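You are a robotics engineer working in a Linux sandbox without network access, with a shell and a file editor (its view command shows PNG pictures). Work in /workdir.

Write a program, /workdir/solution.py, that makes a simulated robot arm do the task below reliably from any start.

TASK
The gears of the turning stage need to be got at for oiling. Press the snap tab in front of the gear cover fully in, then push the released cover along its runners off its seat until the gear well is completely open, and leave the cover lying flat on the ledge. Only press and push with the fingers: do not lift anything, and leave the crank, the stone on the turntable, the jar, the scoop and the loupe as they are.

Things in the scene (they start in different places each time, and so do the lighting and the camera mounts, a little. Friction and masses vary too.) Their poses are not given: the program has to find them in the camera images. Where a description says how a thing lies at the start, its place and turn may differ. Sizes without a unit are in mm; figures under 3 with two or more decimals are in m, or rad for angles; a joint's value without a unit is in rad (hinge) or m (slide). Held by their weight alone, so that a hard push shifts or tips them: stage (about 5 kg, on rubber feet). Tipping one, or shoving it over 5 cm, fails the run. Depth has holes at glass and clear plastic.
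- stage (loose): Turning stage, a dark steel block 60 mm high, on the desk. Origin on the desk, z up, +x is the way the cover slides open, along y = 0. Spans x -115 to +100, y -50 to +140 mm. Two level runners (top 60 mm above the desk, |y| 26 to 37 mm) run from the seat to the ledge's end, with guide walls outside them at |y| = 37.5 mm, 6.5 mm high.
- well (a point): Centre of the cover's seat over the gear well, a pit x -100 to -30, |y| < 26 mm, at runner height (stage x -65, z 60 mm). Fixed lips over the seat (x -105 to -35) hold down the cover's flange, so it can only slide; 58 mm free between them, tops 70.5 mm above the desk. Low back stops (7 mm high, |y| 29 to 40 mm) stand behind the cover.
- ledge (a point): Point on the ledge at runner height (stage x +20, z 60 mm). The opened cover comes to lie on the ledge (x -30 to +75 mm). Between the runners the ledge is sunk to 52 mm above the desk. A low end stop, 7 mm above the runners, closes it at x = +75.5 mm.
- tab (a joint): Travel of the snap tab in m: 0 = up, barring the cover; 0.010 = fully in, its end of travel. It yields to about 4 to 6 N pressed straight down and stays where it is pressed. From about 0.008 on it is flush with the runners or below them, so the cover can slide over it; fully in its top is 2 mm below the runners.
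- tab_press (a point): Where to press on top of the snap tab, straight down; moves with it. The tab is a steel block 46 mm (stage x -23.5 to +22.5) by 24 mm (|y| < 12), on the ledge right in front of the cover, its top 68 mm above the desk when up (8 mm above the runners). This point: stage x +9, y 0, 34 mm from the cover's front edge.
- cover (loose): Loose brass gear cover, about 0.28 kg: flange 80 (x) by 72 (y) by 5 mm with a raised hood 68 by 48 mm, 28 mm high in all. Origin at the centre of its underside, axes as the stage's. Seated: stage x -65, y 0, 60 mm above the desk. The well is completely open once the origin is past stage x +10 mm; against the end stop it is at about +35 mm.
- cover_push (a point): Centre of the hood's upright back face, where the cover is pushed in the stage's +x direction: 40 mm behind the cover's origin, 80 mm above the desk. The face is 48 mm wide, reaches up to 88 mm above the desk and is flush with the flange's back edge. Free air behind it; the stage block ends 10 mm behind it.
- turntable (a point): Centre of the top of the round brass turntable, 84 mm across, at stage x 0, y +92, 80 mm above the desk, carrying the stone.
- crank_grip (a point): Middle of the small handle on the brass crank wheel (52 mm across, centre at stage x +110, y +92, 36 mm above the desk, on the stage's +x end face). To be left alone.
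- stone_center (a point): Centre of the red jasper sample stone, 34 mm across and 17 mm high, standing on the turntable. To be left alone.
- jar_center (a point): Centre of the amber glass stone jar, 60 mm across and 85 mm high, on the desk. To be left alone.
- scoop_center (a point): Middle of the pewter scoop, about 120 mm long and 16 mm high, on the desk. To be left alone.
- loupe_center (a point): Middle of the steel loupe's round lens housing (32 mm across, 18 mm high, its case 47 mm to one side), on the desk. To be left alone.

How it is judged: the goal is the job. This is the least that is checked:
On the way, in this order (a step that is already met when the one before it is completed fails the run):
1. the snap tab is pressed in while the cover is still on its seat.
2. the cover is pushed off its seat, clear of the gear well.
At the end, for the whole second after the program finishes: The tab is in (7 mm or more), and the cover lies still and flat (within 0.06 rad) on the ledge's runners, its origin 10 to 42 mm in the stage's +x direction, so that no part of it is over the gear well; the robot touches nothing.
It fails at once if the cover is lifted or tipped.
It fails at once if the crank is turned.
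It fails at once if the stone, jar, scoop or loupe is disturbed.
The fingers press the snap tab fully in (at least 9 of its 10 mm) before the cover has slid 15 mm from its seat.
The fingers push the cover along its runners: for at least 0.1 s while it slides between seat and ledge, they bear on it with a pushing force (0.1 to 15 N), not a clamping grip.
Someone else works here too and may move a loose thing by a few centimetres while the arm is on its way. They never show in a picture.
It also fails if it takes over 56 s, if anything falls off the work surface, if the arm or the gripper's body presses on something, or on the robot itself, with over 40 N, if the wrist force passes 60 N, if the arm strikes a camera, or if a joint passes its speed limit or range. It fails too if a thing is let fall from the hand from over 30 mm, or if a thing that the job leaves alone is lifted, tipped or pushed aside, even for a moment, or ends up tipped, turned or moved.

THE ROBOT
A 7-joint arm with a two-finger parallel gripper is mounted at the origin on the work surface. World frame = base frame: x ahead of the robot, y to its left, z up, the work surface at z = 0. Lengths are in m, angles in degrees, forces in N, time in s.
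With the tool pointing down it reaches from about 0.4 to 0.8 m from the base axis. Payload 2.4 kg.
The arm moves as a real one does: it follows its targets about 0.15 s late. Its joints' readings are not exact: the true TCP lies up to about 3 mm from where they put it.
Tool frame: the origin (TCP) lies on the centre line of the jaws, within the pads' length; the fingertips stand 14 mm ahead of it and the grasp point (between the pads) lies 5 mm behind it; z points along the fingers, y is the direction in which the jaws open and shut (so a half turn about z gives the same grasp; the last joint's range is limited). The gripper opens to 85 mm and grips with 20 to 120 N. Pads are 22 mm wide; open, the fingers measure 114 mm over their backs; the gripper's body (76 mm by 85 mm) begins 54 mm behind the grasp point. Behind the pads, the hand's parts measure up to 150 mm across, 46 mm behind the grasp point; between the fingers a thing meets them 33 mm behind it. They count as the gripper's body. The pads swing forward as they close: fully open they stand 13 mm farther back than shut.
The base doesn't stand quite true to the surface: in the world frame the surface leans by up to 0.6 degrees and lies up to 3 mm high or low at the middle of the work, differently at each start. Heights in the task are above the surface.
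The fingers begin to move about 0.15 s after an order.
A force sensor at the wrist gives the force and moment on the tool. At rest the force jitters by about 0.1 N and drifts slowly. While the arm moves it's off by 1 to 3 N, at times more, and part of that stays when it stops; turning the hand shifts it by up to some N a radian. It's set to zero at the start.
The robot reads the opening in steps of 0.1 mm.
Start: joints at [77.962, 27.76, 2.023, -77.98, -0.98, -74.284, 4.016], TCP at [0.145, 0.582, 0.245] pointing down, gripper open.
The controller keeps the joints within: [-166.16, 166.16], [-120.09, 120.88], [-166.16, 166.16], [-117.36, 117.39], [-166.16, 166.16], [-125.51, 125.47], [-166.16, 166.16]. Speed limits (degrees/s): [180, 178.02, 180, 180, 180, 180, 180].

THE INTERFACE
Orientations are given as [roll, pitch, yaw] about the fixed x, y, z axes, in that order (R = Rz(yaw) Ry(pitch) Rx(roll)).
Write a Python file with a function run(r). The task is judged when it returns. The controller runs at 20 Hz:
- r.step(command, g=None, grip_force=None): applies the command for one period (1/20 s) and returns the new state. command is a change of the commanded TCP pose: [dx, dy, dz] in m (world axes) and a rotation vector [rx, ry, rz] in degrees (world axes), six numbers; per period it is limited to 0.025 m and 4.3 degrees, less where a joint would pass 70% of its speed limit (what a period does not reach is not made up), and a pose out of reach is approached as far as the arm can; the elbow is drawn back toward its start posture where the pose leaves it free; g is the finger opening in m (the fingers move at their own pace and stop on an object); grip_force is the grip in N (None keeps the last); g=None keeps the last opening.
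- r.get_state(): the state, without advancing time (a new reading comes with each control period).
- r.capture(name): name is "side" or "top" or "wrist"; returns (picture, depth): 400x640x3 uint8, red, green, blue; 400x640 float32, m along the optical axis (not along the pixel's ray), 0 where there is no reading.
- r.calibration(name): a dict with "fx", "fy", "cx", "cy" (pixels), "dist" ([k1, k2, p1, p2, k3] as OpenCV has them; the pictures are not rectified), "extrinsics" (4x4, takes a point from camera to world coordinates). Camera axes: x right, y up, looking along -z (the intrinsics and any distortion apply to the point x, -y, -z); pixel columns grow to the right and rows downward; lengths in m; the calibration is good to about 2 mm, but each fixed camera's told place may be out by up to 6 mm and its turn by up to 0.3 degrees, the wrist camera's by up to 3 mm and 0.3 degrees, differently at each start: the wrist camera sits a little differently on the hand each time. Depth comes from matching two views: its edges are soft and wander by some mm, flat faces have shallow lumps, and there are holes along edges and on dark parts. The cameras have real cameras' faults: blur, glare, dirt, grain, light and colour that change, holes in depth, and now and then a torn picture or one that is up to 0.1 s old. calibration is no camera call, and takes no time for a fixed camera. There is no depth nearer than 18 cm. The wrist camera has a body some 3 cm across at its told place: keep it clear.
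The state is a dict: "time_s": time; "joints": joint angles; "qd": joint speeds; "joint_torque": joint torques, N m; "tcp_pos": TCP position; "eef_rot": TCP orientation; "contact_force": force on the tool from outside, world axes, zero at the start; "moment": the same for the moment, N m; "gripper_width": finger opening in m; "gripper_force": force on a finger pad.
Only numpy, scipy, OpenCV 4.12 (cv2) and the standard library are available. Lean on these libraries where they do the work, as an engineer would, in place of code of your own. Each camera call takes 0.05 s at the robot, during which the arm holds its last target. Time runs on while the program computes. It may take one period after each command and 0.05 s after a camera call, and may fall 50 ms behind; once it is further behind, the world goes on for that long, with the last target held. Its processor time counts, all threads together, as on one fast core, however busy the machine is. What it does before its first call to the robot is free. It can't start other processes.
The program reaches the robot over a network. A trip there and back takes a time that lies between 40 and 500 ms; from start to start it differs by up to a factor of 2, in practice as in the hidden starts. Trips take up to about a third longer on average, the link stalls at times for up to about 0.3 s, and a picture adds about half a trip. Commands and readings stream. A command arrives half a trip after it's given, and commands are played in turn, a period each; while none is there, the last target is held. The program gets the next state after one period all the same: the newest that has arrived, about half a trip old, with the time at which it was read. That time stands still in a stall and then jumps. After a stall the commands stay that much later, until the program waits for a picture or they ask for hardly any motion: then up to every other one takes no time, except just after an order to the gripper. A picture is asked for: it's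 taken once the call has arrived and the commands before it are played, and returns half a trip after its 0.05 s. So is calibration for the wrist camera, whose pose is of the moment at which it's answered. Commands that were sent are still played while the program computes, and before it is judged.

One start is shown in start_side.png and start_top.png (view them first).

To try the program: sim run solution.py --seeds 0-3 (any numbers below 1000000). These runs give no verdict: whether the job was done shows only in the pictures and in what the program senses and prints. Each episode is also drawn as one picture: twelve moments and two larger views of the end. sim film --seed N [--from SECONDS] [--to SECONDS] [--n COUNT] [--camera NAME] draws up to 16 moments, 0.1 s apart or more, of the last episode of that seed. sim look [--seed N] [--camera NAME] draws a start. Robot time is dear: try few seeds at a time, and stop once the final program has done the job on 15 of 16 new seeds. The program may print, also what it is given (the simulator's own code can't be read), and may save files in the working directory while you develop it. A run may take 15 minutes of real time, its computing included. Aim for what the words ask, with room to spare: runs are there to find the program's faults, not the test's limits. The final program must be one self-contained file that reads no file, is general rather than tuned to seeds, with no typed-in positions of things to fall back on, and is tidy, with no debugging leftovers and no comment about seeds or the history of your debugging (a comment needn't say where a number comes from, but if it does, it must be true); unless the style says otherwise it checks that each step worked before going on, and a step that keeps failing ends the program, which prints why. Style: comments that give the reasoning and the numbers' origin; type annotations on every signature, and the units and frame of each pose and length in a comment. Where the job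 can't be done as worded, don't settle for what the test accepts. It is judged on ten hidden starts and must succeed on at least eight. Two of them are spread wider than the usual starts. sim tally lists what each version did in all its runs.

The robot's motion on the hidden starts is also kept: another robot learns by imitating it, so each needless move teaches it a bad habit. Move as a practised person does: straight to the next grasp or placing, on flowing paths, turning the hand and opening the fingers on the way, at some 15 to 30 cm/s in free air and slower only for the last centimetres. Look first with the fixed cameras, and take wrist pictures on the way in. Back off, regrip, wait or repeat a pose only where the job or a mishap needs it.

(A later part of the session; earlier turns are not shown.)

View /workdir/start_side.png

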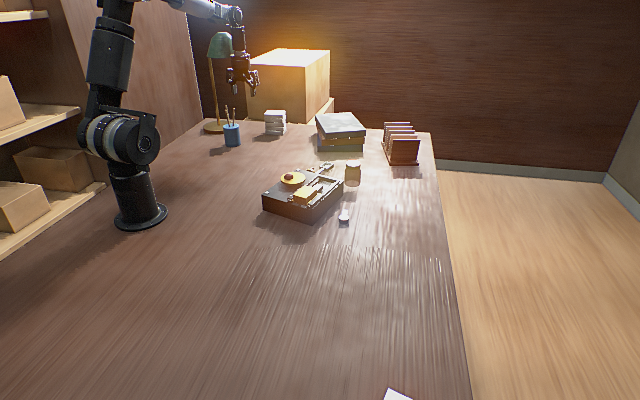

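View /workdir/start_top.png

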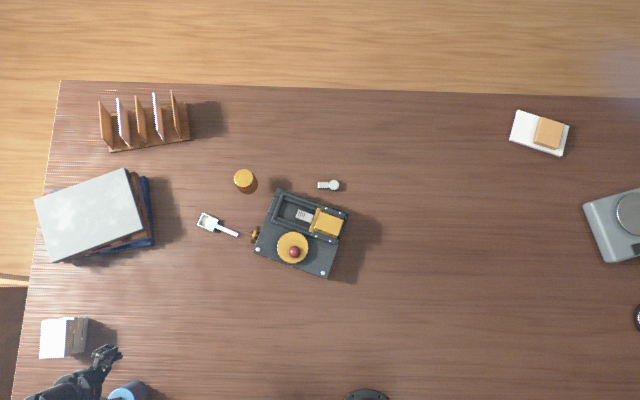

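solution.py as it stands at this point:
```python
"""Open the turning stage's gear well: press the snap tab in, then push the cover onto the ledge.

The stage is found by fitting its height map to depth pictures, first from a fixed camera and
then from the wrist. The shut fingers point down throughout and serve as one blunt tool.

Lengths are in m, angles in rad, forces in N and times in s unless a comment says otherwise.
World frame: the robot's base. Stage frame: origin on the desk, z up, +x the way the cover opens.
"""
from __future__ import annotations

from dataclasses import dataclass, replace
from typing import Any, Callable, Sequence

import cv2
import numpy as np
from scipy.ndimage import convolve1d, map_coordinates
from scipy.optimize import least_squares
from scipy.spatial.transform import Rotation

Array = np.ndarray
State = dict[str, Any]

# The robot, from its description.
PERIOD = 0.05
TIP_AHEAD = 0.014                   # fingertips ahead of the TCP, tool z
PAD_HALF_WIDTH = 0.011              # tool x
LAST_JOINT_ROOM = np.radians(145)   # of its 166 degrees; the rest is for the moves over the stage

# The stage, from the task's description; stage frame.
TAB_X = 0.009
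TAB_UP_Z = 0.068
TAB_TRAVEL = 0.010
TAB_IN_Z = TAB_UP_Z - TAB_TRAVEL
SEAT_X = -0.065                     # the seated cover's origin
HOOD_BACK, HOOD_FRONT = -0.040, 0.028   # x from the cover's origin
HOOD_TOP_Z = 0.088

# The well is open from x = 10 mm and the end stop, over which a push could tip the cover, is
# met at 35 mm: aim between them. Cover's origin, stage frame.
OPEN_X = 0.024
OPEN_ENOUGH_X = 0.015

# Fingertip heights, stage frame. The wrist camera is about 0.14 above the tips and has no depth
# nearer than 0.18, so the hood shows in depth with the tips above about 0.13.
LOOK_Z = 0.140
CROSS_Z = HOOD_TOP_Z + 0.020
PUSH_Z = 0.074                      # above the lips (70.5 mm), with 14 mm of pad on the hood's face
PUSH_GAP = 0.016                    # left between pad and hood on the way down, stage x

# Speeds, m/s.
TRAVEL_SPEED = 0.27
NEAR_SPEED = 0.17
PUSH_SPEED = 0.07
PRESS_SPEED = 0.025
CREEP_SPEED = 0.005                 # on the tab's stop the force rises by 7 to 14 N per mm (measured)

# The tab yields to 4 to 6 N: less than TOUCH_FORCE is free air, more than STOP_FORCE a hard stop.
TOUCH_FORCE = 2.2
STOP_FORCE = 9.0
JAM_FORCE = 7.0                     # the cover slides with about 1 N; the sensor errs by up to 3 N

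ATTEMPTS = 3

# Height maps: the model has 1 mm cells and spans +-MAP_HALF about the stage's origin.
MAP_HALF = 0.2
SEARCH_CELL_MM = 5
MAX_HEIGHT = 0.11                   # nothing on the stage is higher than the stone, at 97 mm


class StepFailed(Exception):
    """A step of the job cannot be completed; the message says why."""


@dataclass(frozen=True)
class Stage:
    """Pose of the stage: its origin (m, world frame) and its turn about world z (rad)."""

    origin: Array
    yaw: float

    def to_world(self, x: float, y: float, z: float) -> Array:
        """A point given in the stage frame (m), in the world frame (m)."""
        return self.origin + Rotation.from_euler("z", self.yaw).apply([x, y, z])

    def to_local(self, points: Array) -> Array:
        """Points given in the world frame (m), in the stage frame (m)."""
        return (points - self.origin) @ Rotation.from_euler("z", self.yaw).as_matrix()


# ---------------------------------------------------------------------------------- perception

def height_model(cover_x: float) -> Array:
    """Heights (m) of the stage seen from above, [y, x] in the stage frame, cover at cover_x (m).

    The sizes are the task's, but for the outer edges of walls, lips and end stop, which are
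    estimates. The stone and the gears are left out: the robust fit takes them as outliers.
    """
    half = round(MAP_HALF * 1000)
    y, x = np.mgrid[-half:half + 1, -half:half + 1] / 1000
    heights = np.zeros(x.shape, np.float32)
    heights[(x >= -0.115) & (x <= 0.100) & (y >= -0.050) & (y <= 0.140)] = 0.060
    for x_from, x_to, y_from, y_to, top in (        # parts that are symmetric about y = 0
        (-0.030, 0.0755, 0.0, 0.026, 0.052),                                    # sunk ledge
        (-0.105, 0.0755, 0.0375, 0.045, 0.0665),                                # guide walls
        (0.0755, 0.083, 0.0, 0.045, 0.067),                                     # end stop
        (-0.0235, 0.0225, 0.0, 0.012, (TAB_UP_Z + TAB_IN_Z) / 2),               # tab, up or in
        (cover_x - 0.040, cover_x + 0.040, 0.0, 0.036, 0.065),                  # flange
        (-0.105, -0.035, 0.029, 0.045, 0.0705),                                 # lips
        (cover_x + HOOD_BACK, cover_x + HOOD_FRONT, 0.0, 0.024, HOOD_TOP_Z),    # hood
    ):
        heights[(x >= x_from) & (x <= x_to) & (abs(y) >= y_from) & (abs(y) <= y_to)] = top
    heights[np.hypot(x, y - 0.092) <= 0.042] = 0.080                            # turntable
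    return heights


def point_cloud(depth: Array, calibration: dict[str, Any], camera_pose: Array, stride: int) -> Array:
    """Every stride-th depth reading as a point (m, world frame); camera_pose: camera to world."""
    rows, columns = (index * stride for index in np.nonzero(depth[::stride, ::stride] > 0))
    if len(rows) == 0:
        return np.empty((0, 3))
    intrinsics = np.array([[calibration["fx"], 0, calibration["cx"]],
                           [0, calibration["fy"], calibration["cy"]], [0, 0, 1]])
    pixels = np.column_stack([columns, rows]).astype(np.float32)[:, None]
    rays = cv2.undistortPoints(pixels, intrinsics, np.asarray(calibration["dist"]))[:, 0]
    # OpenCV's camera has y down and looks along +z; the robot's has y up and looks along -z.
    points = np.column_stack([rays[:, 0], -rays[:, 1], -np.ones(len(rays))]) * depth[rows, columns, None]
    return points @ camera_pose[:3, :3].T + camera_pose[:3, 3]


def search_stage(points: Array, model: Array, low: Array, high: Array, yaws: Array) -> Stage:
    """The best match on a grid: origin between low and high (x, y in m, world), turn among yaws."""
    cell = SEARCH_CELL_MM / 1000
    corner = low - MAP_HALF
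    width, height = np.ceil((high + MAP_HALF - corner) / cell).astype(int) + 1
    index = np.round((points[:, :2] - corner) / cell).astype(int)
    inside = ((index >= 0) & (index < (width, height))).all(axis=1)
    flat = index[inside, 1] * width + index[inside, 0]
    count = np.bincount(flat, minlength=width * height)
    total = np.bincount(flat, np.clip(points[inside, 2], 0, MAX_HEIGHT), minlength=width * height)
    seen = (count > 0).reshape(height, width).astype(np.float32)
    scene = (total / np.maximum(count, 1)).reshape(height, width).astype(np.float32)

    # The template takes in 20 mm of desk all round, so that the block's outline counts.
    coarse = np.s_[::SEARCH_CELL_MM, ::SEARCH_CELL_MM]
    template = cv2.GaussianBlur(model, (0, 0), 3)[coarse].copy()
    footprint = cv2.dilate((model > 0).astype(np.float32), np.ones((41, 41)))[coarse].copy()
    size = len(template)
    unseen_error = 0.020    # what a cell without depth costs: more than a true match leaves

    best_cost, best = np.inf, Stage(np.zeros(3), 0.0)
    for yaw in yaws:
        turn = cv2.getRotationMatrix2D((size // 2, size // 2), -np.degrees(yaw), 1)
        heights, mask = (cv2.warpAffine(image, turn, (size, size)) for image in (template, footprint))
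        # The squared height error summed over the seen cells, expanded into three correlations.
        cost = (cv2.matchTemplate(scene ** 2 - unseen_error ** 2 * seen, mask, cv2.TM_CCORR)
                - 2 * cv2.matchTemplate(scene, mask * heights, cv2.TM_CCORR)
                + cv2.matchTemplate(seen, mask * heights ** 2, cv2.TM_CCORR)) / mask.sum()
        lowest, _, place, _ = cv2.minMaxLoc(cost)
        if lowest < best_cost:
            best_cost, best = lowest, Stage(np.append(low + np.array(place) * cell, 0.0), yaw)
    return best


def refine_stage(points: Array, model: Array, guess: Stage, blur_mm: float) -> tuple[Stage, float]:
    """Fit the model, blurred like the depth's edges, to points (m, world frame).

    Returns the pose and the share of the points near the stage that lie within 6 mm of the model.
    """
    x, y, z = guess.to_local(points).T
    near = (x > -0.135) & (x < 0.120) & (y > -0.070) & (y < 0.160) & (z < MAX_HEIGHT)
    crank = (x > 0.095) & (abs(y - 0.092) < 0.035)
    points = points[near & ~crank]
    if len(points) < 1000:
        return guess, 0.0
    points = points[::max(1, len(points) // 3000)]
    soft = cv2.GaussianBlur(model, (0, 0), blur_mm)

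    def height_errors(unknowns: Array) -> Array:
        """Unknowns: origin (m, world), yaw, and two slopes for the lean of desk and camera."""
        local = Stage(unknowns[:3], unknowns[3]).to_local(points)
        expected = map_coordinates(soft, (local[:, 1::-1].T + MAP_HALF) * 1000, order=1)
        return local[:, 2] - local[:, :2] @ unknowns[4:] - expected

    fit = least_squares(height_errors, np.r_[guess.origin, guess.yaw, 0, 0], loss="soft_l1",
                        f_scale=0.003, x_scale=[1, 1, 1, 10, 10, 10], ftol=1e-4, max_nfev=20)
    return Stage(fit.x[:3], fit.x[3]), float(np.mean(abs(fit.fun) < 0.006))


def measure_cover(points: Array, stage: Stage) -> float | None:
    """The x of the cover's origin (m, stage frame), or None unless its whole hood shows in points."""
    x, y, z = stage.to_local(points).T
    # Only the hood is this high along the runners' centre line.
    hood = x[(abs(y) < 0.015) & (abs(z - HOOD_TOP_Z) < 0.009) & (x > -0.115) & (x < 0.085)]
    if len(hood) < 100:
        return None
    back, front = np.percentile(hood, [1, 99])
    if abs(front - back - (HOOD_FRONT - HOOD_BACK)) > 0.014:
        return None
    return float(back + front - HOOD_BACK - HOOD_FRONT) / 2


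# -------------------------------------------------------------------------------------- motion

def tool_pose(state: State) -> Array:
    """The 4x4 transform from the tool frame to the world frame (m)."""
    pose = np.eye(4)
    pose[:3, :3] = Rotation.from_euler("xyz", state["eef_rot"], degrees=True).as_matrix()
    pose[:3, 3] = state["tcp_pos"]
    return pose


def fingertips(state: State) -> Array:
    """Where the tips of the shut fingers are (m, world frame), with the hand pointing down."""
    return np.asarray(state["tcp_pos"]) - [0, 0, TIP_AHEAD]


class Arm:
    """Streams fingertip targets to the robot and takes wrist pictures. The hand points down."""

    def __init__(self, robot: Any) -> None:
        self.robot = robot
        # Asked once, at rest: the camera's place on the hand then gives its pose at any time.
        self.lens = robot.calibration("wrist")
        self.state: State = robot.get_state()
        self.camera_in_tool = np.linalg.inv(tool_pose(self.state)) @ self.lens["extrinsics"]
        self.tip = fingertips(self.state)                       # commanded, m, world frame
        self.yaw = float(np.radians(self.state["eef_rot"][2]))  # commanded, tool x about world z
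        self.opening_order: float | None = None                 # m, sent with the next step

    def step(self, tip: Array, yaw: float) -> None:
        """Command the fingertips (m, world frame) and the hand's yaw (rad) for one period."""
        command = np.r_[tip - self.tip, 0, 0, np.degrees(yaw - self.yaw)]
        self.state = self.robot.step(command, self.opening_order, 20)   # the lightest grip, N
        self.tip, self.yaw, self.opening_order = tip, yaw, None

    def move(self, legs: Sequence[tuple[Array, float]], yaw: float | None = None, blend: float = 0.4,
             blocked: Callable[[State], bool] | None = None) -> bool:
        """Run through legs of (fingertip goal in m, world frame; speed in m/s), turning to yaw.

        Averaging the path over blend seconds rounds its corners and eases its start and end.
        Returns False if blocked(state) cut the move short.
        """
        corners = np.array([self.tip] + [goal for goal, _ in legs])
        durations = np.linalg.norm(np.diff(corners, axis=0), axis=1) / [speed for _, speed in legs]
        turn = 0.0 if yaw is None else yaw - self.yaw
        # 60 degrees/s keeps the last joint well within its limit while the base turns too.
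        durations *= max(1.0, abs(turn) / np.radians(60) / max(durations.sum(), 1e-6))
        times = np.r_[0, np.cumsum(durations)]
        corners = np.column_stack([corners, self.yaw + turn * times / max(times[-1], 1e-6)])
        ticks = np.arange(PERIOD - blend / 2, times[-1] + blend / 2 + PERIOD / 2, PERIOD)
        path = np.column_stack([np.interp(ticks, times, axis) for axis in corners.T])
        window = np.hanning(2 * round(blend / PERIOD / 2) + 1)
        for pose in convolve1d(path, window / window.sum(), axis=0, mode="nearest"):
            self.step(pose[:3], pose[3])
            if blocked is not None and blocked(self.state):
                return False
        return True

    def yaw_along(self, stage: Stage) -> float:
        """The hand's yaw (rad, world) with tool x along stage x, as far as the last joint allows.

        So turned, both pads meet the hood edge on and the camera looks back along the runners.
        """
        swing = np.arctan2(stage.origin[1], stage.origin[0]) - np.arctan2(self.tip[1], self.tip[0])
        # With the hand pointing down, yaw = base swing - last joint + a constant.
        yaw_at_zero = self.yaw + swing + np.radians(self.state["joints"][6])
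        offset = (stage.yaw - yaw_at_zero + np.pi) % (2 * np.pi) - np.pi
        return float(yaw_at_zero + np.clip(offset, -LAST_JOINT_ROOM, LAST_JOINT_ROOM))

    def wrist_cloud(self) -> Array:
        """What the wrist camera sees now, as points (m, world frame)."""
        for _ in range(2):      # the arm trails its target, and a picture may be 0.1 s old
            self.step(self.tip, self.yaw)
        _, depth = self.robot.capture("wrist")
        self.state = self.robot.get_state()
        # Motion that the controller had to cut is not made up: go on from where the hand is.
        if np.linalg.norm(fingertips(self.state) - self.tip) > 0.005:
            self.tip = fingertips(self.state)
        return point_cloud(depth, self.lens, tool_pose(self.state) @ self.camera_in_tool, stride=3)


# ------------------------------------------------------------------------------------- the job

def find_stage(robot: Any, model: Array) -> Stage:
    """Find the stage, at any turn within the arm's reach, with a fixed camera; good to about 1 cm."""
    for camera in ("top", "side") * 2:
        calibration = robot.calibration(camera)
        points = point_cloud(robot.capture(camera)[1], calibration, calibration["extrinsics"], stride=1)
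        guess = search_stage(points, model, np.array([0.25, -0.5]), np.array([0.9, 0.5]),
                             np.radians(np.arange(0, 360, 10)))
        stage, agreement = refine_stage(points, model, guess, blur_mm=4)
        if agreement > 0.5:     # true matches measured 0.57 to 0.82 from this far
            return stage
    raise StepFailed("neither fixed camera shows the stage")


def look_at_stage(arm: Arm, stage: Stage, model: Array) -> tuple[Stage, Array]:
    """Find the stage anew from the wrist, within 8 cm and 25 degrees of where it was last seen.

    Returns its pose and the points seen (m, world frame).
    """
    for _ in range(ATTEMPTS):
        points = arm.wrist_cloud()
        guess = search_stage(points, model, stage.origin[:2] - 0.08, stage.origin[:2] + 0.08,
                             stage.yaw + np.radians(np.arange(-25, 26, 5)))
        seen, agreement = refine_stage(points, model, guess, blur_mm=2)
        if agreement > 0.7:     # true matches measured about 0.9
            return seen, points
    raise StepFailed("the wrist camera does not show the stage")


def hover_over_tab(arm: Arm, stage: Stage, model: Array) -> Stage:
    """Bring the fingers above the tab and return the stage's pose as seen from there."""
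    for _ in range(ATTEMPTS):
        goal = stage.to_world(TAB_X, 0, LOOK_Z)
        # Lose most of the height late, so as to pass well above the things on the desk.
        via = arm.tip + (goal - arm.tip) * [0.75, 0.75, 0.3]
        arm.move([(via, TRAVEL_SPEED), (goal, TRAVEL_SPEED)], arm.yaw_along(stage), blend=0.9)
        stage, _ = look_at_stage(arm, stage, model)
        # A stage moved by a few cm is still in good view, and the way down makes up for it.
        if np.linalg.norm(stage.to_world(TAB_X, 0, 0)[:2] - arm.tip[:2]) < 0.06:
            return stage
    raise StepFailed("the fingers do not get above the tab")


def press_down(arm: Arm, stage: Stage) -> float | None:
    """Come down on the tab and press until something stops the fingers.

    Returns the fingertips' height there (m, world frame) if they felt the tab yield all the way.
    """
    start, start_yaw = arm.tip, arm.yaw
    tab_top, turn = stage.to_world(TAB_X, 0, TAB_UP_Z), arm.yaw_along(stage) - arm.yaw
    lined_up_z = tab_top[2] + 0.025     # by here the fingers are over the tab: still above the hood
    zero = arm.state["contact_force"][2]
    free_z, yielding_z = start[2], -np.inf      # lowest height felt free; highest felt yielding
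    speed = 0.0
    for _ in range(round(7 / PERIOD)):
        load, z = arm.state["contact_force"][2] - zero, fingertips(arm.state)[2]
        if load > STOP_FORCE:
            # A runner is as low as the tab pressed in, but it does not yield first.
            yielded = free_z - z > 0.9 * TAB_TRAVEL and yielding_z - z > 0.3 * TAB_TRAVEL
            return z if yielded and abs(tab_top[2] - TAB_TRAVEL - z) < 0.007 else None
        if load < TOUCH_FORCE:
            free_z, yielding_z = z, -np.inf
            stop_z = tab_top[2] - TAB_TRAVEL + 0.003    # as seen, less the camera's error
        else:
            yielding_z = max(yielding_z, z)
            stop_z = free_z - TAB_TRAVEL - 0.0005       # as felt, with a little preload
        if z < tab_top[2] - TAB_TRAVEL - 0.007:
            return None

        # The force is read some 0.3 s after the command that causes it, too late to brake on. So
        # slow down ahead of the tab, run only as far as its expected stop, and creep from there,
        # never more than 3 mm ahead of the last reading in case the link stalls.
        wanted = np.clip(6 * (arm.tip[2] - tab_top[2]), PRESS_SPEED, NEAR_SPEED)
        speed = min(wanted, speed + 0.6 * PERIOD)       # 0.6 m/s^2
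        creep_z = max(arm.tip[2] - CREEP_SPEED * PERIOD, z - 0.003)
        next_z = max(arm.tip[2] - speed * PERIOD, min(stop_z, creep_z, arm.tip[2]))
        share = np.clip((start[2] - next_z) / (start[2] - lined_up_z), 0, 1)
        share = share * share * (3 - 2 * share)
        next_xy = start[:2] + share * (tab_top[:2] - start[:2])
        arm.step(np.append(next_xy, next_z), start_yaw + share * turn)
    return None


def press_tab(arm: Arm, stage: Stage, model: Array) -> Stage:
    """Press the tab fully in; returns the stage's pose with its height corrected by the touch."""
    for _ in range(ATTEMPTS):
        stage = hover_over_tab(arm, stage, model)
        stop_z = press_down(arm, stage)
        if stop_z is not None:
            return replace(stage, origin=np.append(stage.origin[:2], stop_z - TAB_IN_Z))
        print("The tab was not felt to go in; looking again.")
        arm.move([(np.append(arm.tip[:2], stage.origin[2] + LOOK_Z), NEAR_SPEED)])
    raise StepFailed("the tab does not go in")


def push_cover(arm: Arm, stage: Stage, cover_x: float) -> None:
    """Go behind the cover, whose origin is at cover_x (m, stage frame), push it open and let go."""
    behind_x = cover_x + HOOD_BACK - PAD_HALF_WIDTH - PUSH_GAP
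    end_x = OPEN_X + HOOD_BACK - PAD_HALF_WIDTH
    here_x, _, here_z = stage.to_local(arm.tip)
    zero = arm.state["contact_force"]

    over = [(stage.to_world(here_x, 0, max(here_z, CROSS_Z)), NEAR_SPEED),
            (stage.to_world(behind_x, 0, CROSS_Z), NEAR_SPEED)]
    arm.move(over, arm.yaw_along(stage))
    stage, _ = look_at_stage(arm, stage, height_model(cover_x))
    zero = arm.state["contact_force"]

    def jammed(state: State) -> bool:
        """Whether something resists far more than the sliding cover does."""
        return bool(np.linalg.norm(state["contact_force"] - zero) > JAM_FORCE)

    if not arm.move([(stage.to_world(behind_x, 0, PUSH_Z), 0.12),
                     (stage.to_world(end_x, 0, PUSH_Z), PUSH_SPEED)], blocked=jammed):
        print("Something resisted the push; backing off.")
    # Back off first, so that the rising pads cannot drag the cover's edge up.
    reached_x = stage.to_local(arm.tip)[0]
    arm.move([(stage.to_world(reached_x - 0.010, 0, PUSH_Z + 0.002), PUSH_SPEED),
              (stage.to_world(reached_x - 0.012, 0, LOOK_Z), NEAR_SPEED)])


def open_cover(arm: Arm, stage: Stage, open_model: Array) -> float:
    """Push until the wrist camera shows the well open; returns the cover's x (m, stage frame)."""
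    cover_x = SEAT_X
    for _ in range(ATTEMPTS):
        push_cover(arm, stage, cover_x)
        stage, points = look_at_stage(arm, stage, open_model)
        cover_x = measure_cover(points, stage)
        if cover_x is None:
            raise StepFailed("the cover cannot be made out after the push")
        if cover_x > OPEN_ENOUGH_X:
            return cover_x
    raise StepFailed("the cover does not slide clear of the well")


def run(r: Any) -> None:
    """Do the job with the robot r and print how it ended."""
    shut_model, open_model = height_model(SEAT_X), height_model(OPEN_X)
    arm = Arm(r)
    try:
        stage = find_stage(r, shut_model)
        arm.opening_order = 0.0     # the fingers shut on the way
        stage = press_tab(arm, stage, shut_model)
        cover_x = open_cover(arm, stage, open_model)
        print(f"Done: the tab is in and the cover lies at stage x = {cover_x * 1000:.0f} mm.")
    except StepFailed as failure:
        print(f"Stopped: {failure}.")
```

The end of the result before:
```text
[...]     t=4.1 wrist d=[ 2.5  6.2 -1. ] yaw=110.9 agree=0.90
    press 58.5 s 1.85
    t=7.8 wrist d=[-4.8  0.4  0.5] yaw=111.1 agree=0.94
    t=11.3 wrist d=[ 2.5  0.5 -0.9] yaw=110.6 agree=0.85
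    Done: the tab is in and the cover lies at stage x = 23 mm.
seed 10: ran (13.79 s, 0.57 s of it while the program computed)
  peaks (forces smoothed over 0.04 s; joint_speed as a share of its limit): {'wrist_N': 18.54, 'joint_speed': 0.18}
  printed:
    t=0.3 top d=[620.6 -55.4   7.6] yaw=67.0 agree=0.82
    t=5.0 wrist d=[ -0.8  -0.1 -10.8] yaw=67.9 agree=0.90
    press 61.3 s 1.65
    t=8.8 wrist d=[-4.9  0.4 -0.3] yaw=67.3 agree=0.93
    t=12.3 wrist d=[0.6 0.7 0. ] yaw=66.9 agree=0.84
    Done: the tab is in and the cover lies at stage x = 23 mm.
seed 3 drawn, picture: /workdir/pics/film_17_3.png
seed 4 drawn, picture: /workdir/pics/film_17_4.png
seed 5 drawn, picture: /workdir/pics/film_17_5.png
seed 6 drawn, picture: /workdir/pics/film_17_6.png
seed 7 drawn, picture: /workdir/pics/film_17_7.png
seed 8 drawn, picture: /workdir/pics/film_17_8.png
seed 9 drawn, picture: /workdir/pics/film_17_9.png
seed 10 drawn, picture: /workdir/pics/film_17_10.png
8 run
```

```bash
cd /workdir; cat > ov.py <<'E'
import pickle,glob,sys,cv2,numpy as np
import solution as S
d0=pickle.load(open(glob.glob('data/d0_*')[0],'rb'))
c=d0['wrist'][1]; X=np.linalg.inv(S.tool_pose(d0['s']))@c['extrinsics']
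K=np.array([[c['fx'],0,c['cx']],[0,c['fy'],c['cy']],[0,0,1]])
def proj(P,T):
    L=(P-T[:3,3])@T[:3,:3]*[1,-1,-1]
    return cv2.projectPoints(L,np.zeros(3),np.zeros(3),K,c['dist'])[0][:,0]
def rect(x0,x1,y0,y1,z):
    C=np.array([[x0,y0,z],[x1,y0,z],[x1,y1,z],[x0,y1,z],[x0,y0,z]]);return np.vstack([np.linspace(C[i],C[i+1],20) for i in range(4)])
def draw(im,T,st,cx):
    im=im[...,::-1].copy();a=np.linspace(0,6.3,50)
    for L in (rect(-.115,.1,-.05,.14,.06),rect(cx-.04,cx+.028,-.024,.024,.088),rect(-.0235,.0225,-.012,.012,.068),np.c_[.042*np.cos(a),.092+.042*np.sin(a),.08+0*a]):
        u=proj(np.array([st.to_world(*p) for p in L]),T); cv2.polylines(im,[(u*16).astype(np.int32)],False,(0,255,0),1,cv2.LINE_AA,4)
    return im
if __name__=='__main__':
  rows=[]
  for f in sorted(glob.glob('data/r_*'))[:4]:
    LOG,PICS,FITS=pickle.load(open(f,'rb'));row=[]
    for i in (1,2,3):
        n,(im,dep),s=PICS[i]; row.append(draw(im,S.tool_pose(s)@X,S.Stage(*FITS[i][:2]),-.065 if i<3 else .024))
    rows.append(np.hstack(row))
  cv2.imwrite('a.png',np.vstack(rows))
  cv2.imwrite('b.png',np.hstack([cv2.applyColorMap(np.clip((p[1][1]-.17)/.15*255,0,255).astype(np.uint8),cv2.COLORMAP_JET)*(p[1][1]>0)[...,None].astype(np.uint8) for p in PICS[1:]]))
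E
python ov.py
```

View /workdir/a.png

View /workdir/b.png

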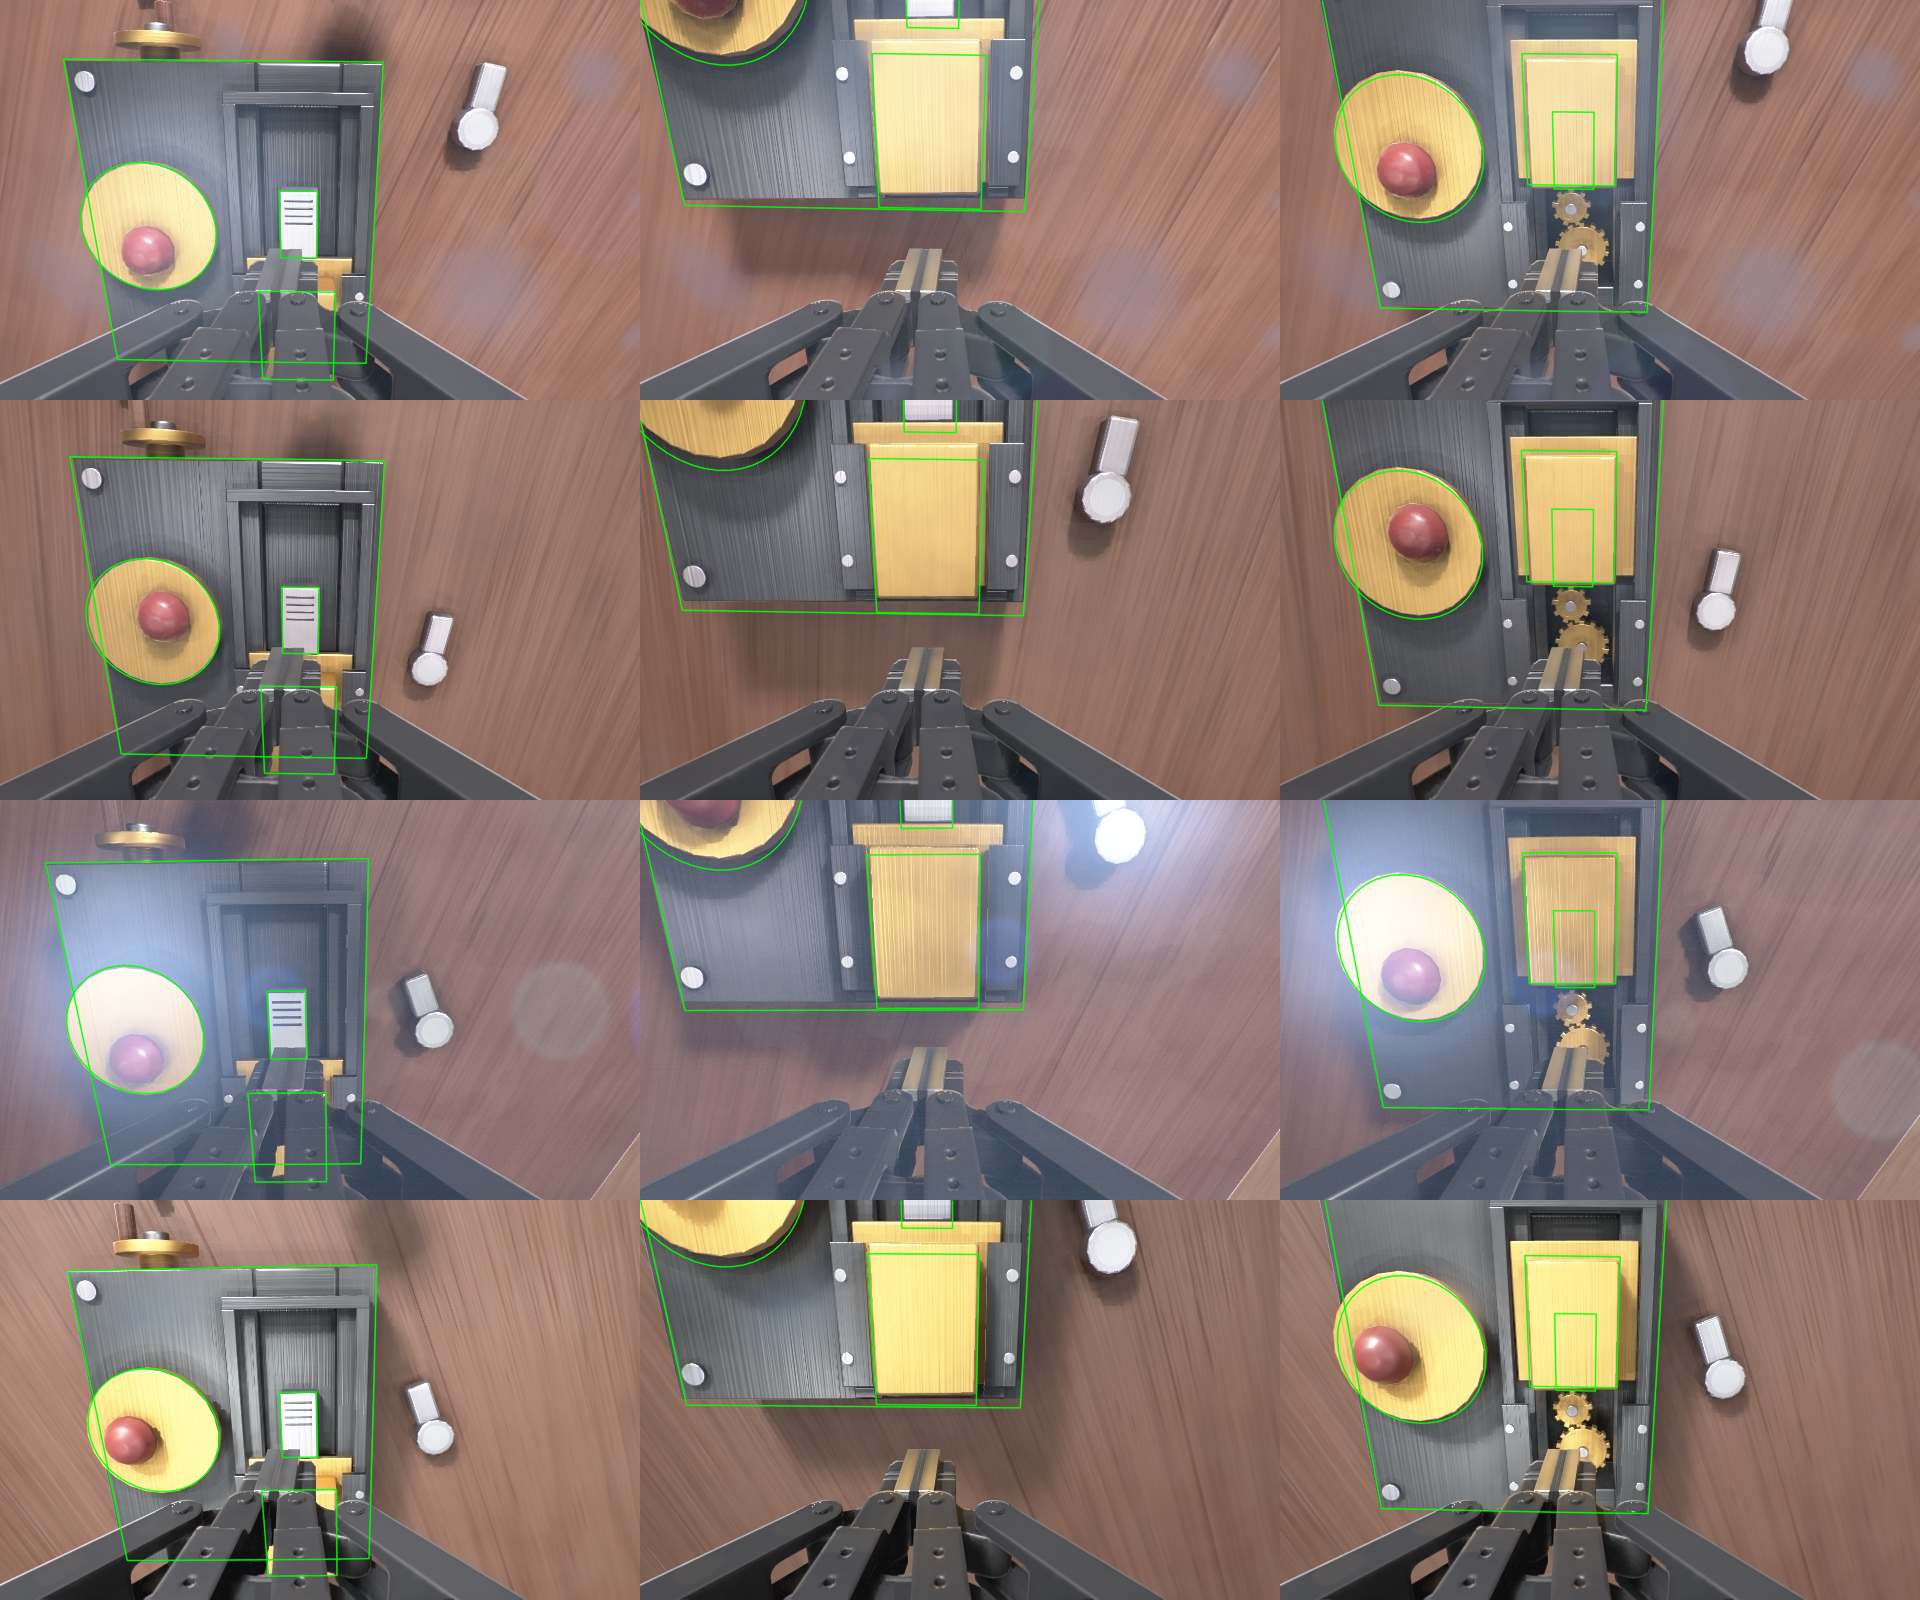

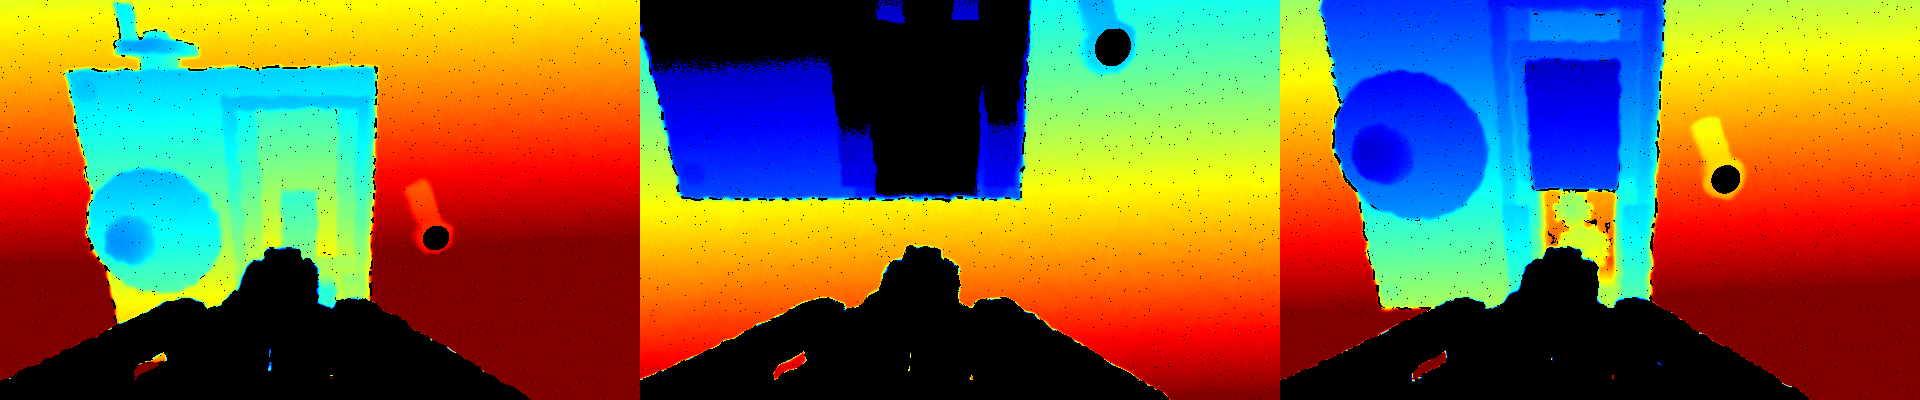

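```bash
cd /workdir; python - <<'E'
s=open('solution.py').read()
s=s.replace('''    """Every stride-th depth reading as a point (m, world frame); camera_pose: camera to world."""
''','''    """The scene as points (m, world frame), from every stride-th pixel; camera_pose: camera to world."""
''')
s=s.replace('''    return points @ camera_pose[:3, :3].T + camera_pose[:3, 3]
''','''    eye = camera_pose[:3, 3]
    points = points @ camera_pose[:3, :3].T + eye
    # The block hides the desk beyond its far edges, which would let a fit drift that way. But
    # where a ray to the desk passes the height of the block's top there is no block: add desk there.
    desk = points[abs(points[:, 2]) < 0.012]
    hidden = desk + (eye - desk) * [1, 1, 0] * BLOCK_TOP_Z / (eye[2] - desk[:, 2:])
    return np.vstack([points, hidden])
''')
s=s.replace("TAB_X = 0.009\n","BLOCK_TOP_Z = 0.060\nTAB_X = 0.009\n").replace("(y <= 0.140)] = 0.060","(y <= 0.140)] = BLOCK_TOP_Z")
open('solution.py','w').write(s)
E
cat > t3.py <<'E'
from ov import *
import time
rng=np.random.default_rng(0)
ms,mo=S.height_model(-.065),S.height_model(.024)
for f in sorted(glob.glob('data/r_*')):
    LOG,PICS,FITS=pickle.load(open(f,'rb'));ref=S.Stage(*FITS[1][:2]);out=''
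    for i in (1,2,3):
        n,(im,dep),s=PICS[i];t=time.process_time();P=S.point_cloud(dep,c,S.tool_pose(s)@X,3);m=ms if i<3 else mo
        o=ref.origin[:2]+rng.uniform(-.04,.04,2)
        g=S.search_stage(P,m,o-.08,o+.08,ref.yaw+rng.uniform(-.25,.25)+np.radians(np.arange(-25,26,5)))
        st,a=S.refine_stage(P,m,g,2)
        out+=f' | {(ref.to_local(st.origin)*1000).round(1)} {np.degrees(st.yaw-ref.yaw):.1f} {a:.2f} {time.process_time()-t:.2f}s'
    print(out,round(S.measure_cover(P,st)*1000,1))
for f in sorted(glob.glob('data/d0_*')):
    d=pickle.load(open(f,'rb'));out=''
    for cam in('top','side'):
        (im,dep),cc=d[cam];t=time.process_time();P=S.point_cloud(dep,cc,cc['extrinsics'],1)
        g=S.search_stage(P,ms,np.array([.25,-.5]),np.array([.9,.5]),np.radians(np.arange(0,360,10)));st,a=S.refine_stage(P,ms,g,4)
        out+=f' | {(st.origin*1000).round(1)} {np.degrees(st.yaw):.1f} {a:.2f} {time.process_time()-t:.2f}s'
        # best false match
        P=P[np.linalg.norm(P[:,:2]-st.to_world(0,.045,0)[:2],axis=1)>.16]
        g=S.search_stage(P,ms,np.array([.25,-.5]),np.array([.9,.5]),np.radians(np.arange(0,360,10)));st,a=S.refine_stage(P,ms,g,4);out+=f' false {a:.2f}'
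    print(out)
E
OMP_NUM_THREADS=1 python t3.py
```

```text
 | [-1.1  0.3 -0.2] -0.0 0.89 0.22s | [ 2.3  0.6 -1.1] 0.6 0.89 0.25s | [-3.1 -0.2 -0.5] -0.5 0.85 0.20s 21.1
 | [-1.1  0.1 -0.2] -0.2 0.90 0.21s | [ 1.6  1.4 -0.8] 0.5 0.88 0.25s | [-2.5  1.3 -0.3] -0.4 0.83 0.20s 21.7
 | [-1.1  0.2 -0.3] -0.2 0.90 0.22s | [ 1.   1.3 -0.2] 0.5 0.89 0.22s | [-1.7  1.1 -0.5] -0.2 0.85 0.20s 22.2
 | [-1.   0.4 -0.2] -0.2 0.90 0.20s | [ 1.3  1.5 -0.8] -0.1 0.89 0.20s | [-3.6  1.5 -0.4] -0.6 0.83 0.21s 22.4
 | [-0.7  0.2 -0.2] -0.1 0.90 0.21s | [ 1.2  1.4 -1.2] 0.5 0.88 0.22s | [-3.8  0.7  0.7] -0.6 0.84 0.21s 21.1
 | [-1.1  0.1 -0.3] -0.3 0.90 0.24s | [-0.   1.6 -1.4] 0.4 0.90 0.20s | [-3.   1.2 -0.1] -0.5 0.86 0.19s 21.8
 | [-1.2  0.5 -0.2] -0.2 0.89 0.21s | [ 0.6  0.5 -1.3] 0.0 0.90 0.19s | [-1.8  0.8 -0.6] -0.5 0.86 0.20s 23.8
 | [-1.3  0.1 -0.2] -0.3 0.89 0.20s | [ 0.2  1.5 -1.3] 0.1 0.89 0.20s | [-2.5  1.5 -0.7] -0.4 0.86 0.19s 23.2
 | [572.5 -89.4   1.3] 63.7 0.79 1.17s false 0.00 | [ 5.711e+02 -8.730e+01  5.000e-01] 62.9 0.65 0.21s false 0.00
 | [6.083e+02 1.864e+02 6.000e-01] 123.4 0.82 0.60s false 0.00 | [614.5 179.7  -5.3] 122.5 0.58 0.21s false 0.00
 | [ 565.  -123.6    6. ] 97.6 0.81 0.28s false 0.00 | [ 568.1 -121.    -4.4] 96.2 0.69 0.22s false 1.00
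 | [681.2  44.8   5.1] 58.4 0.80 0.25s false 0.00 | [674.1  45.    4.4] 59.3 0.58 0.23s false 0.00
 | [673.7 207.8  -2.8] 77.0 0.78 0.23s false 0.00 | [671.1 209.9   2.5] 77.4 0.59 0.21s false 1.00
 | [700.8  16.5  -1. ] 63.1 0.77 0.25s false 0.00 | [700.5  15.2   2.2] 62.2 0.61 0.22s false 0.00
```

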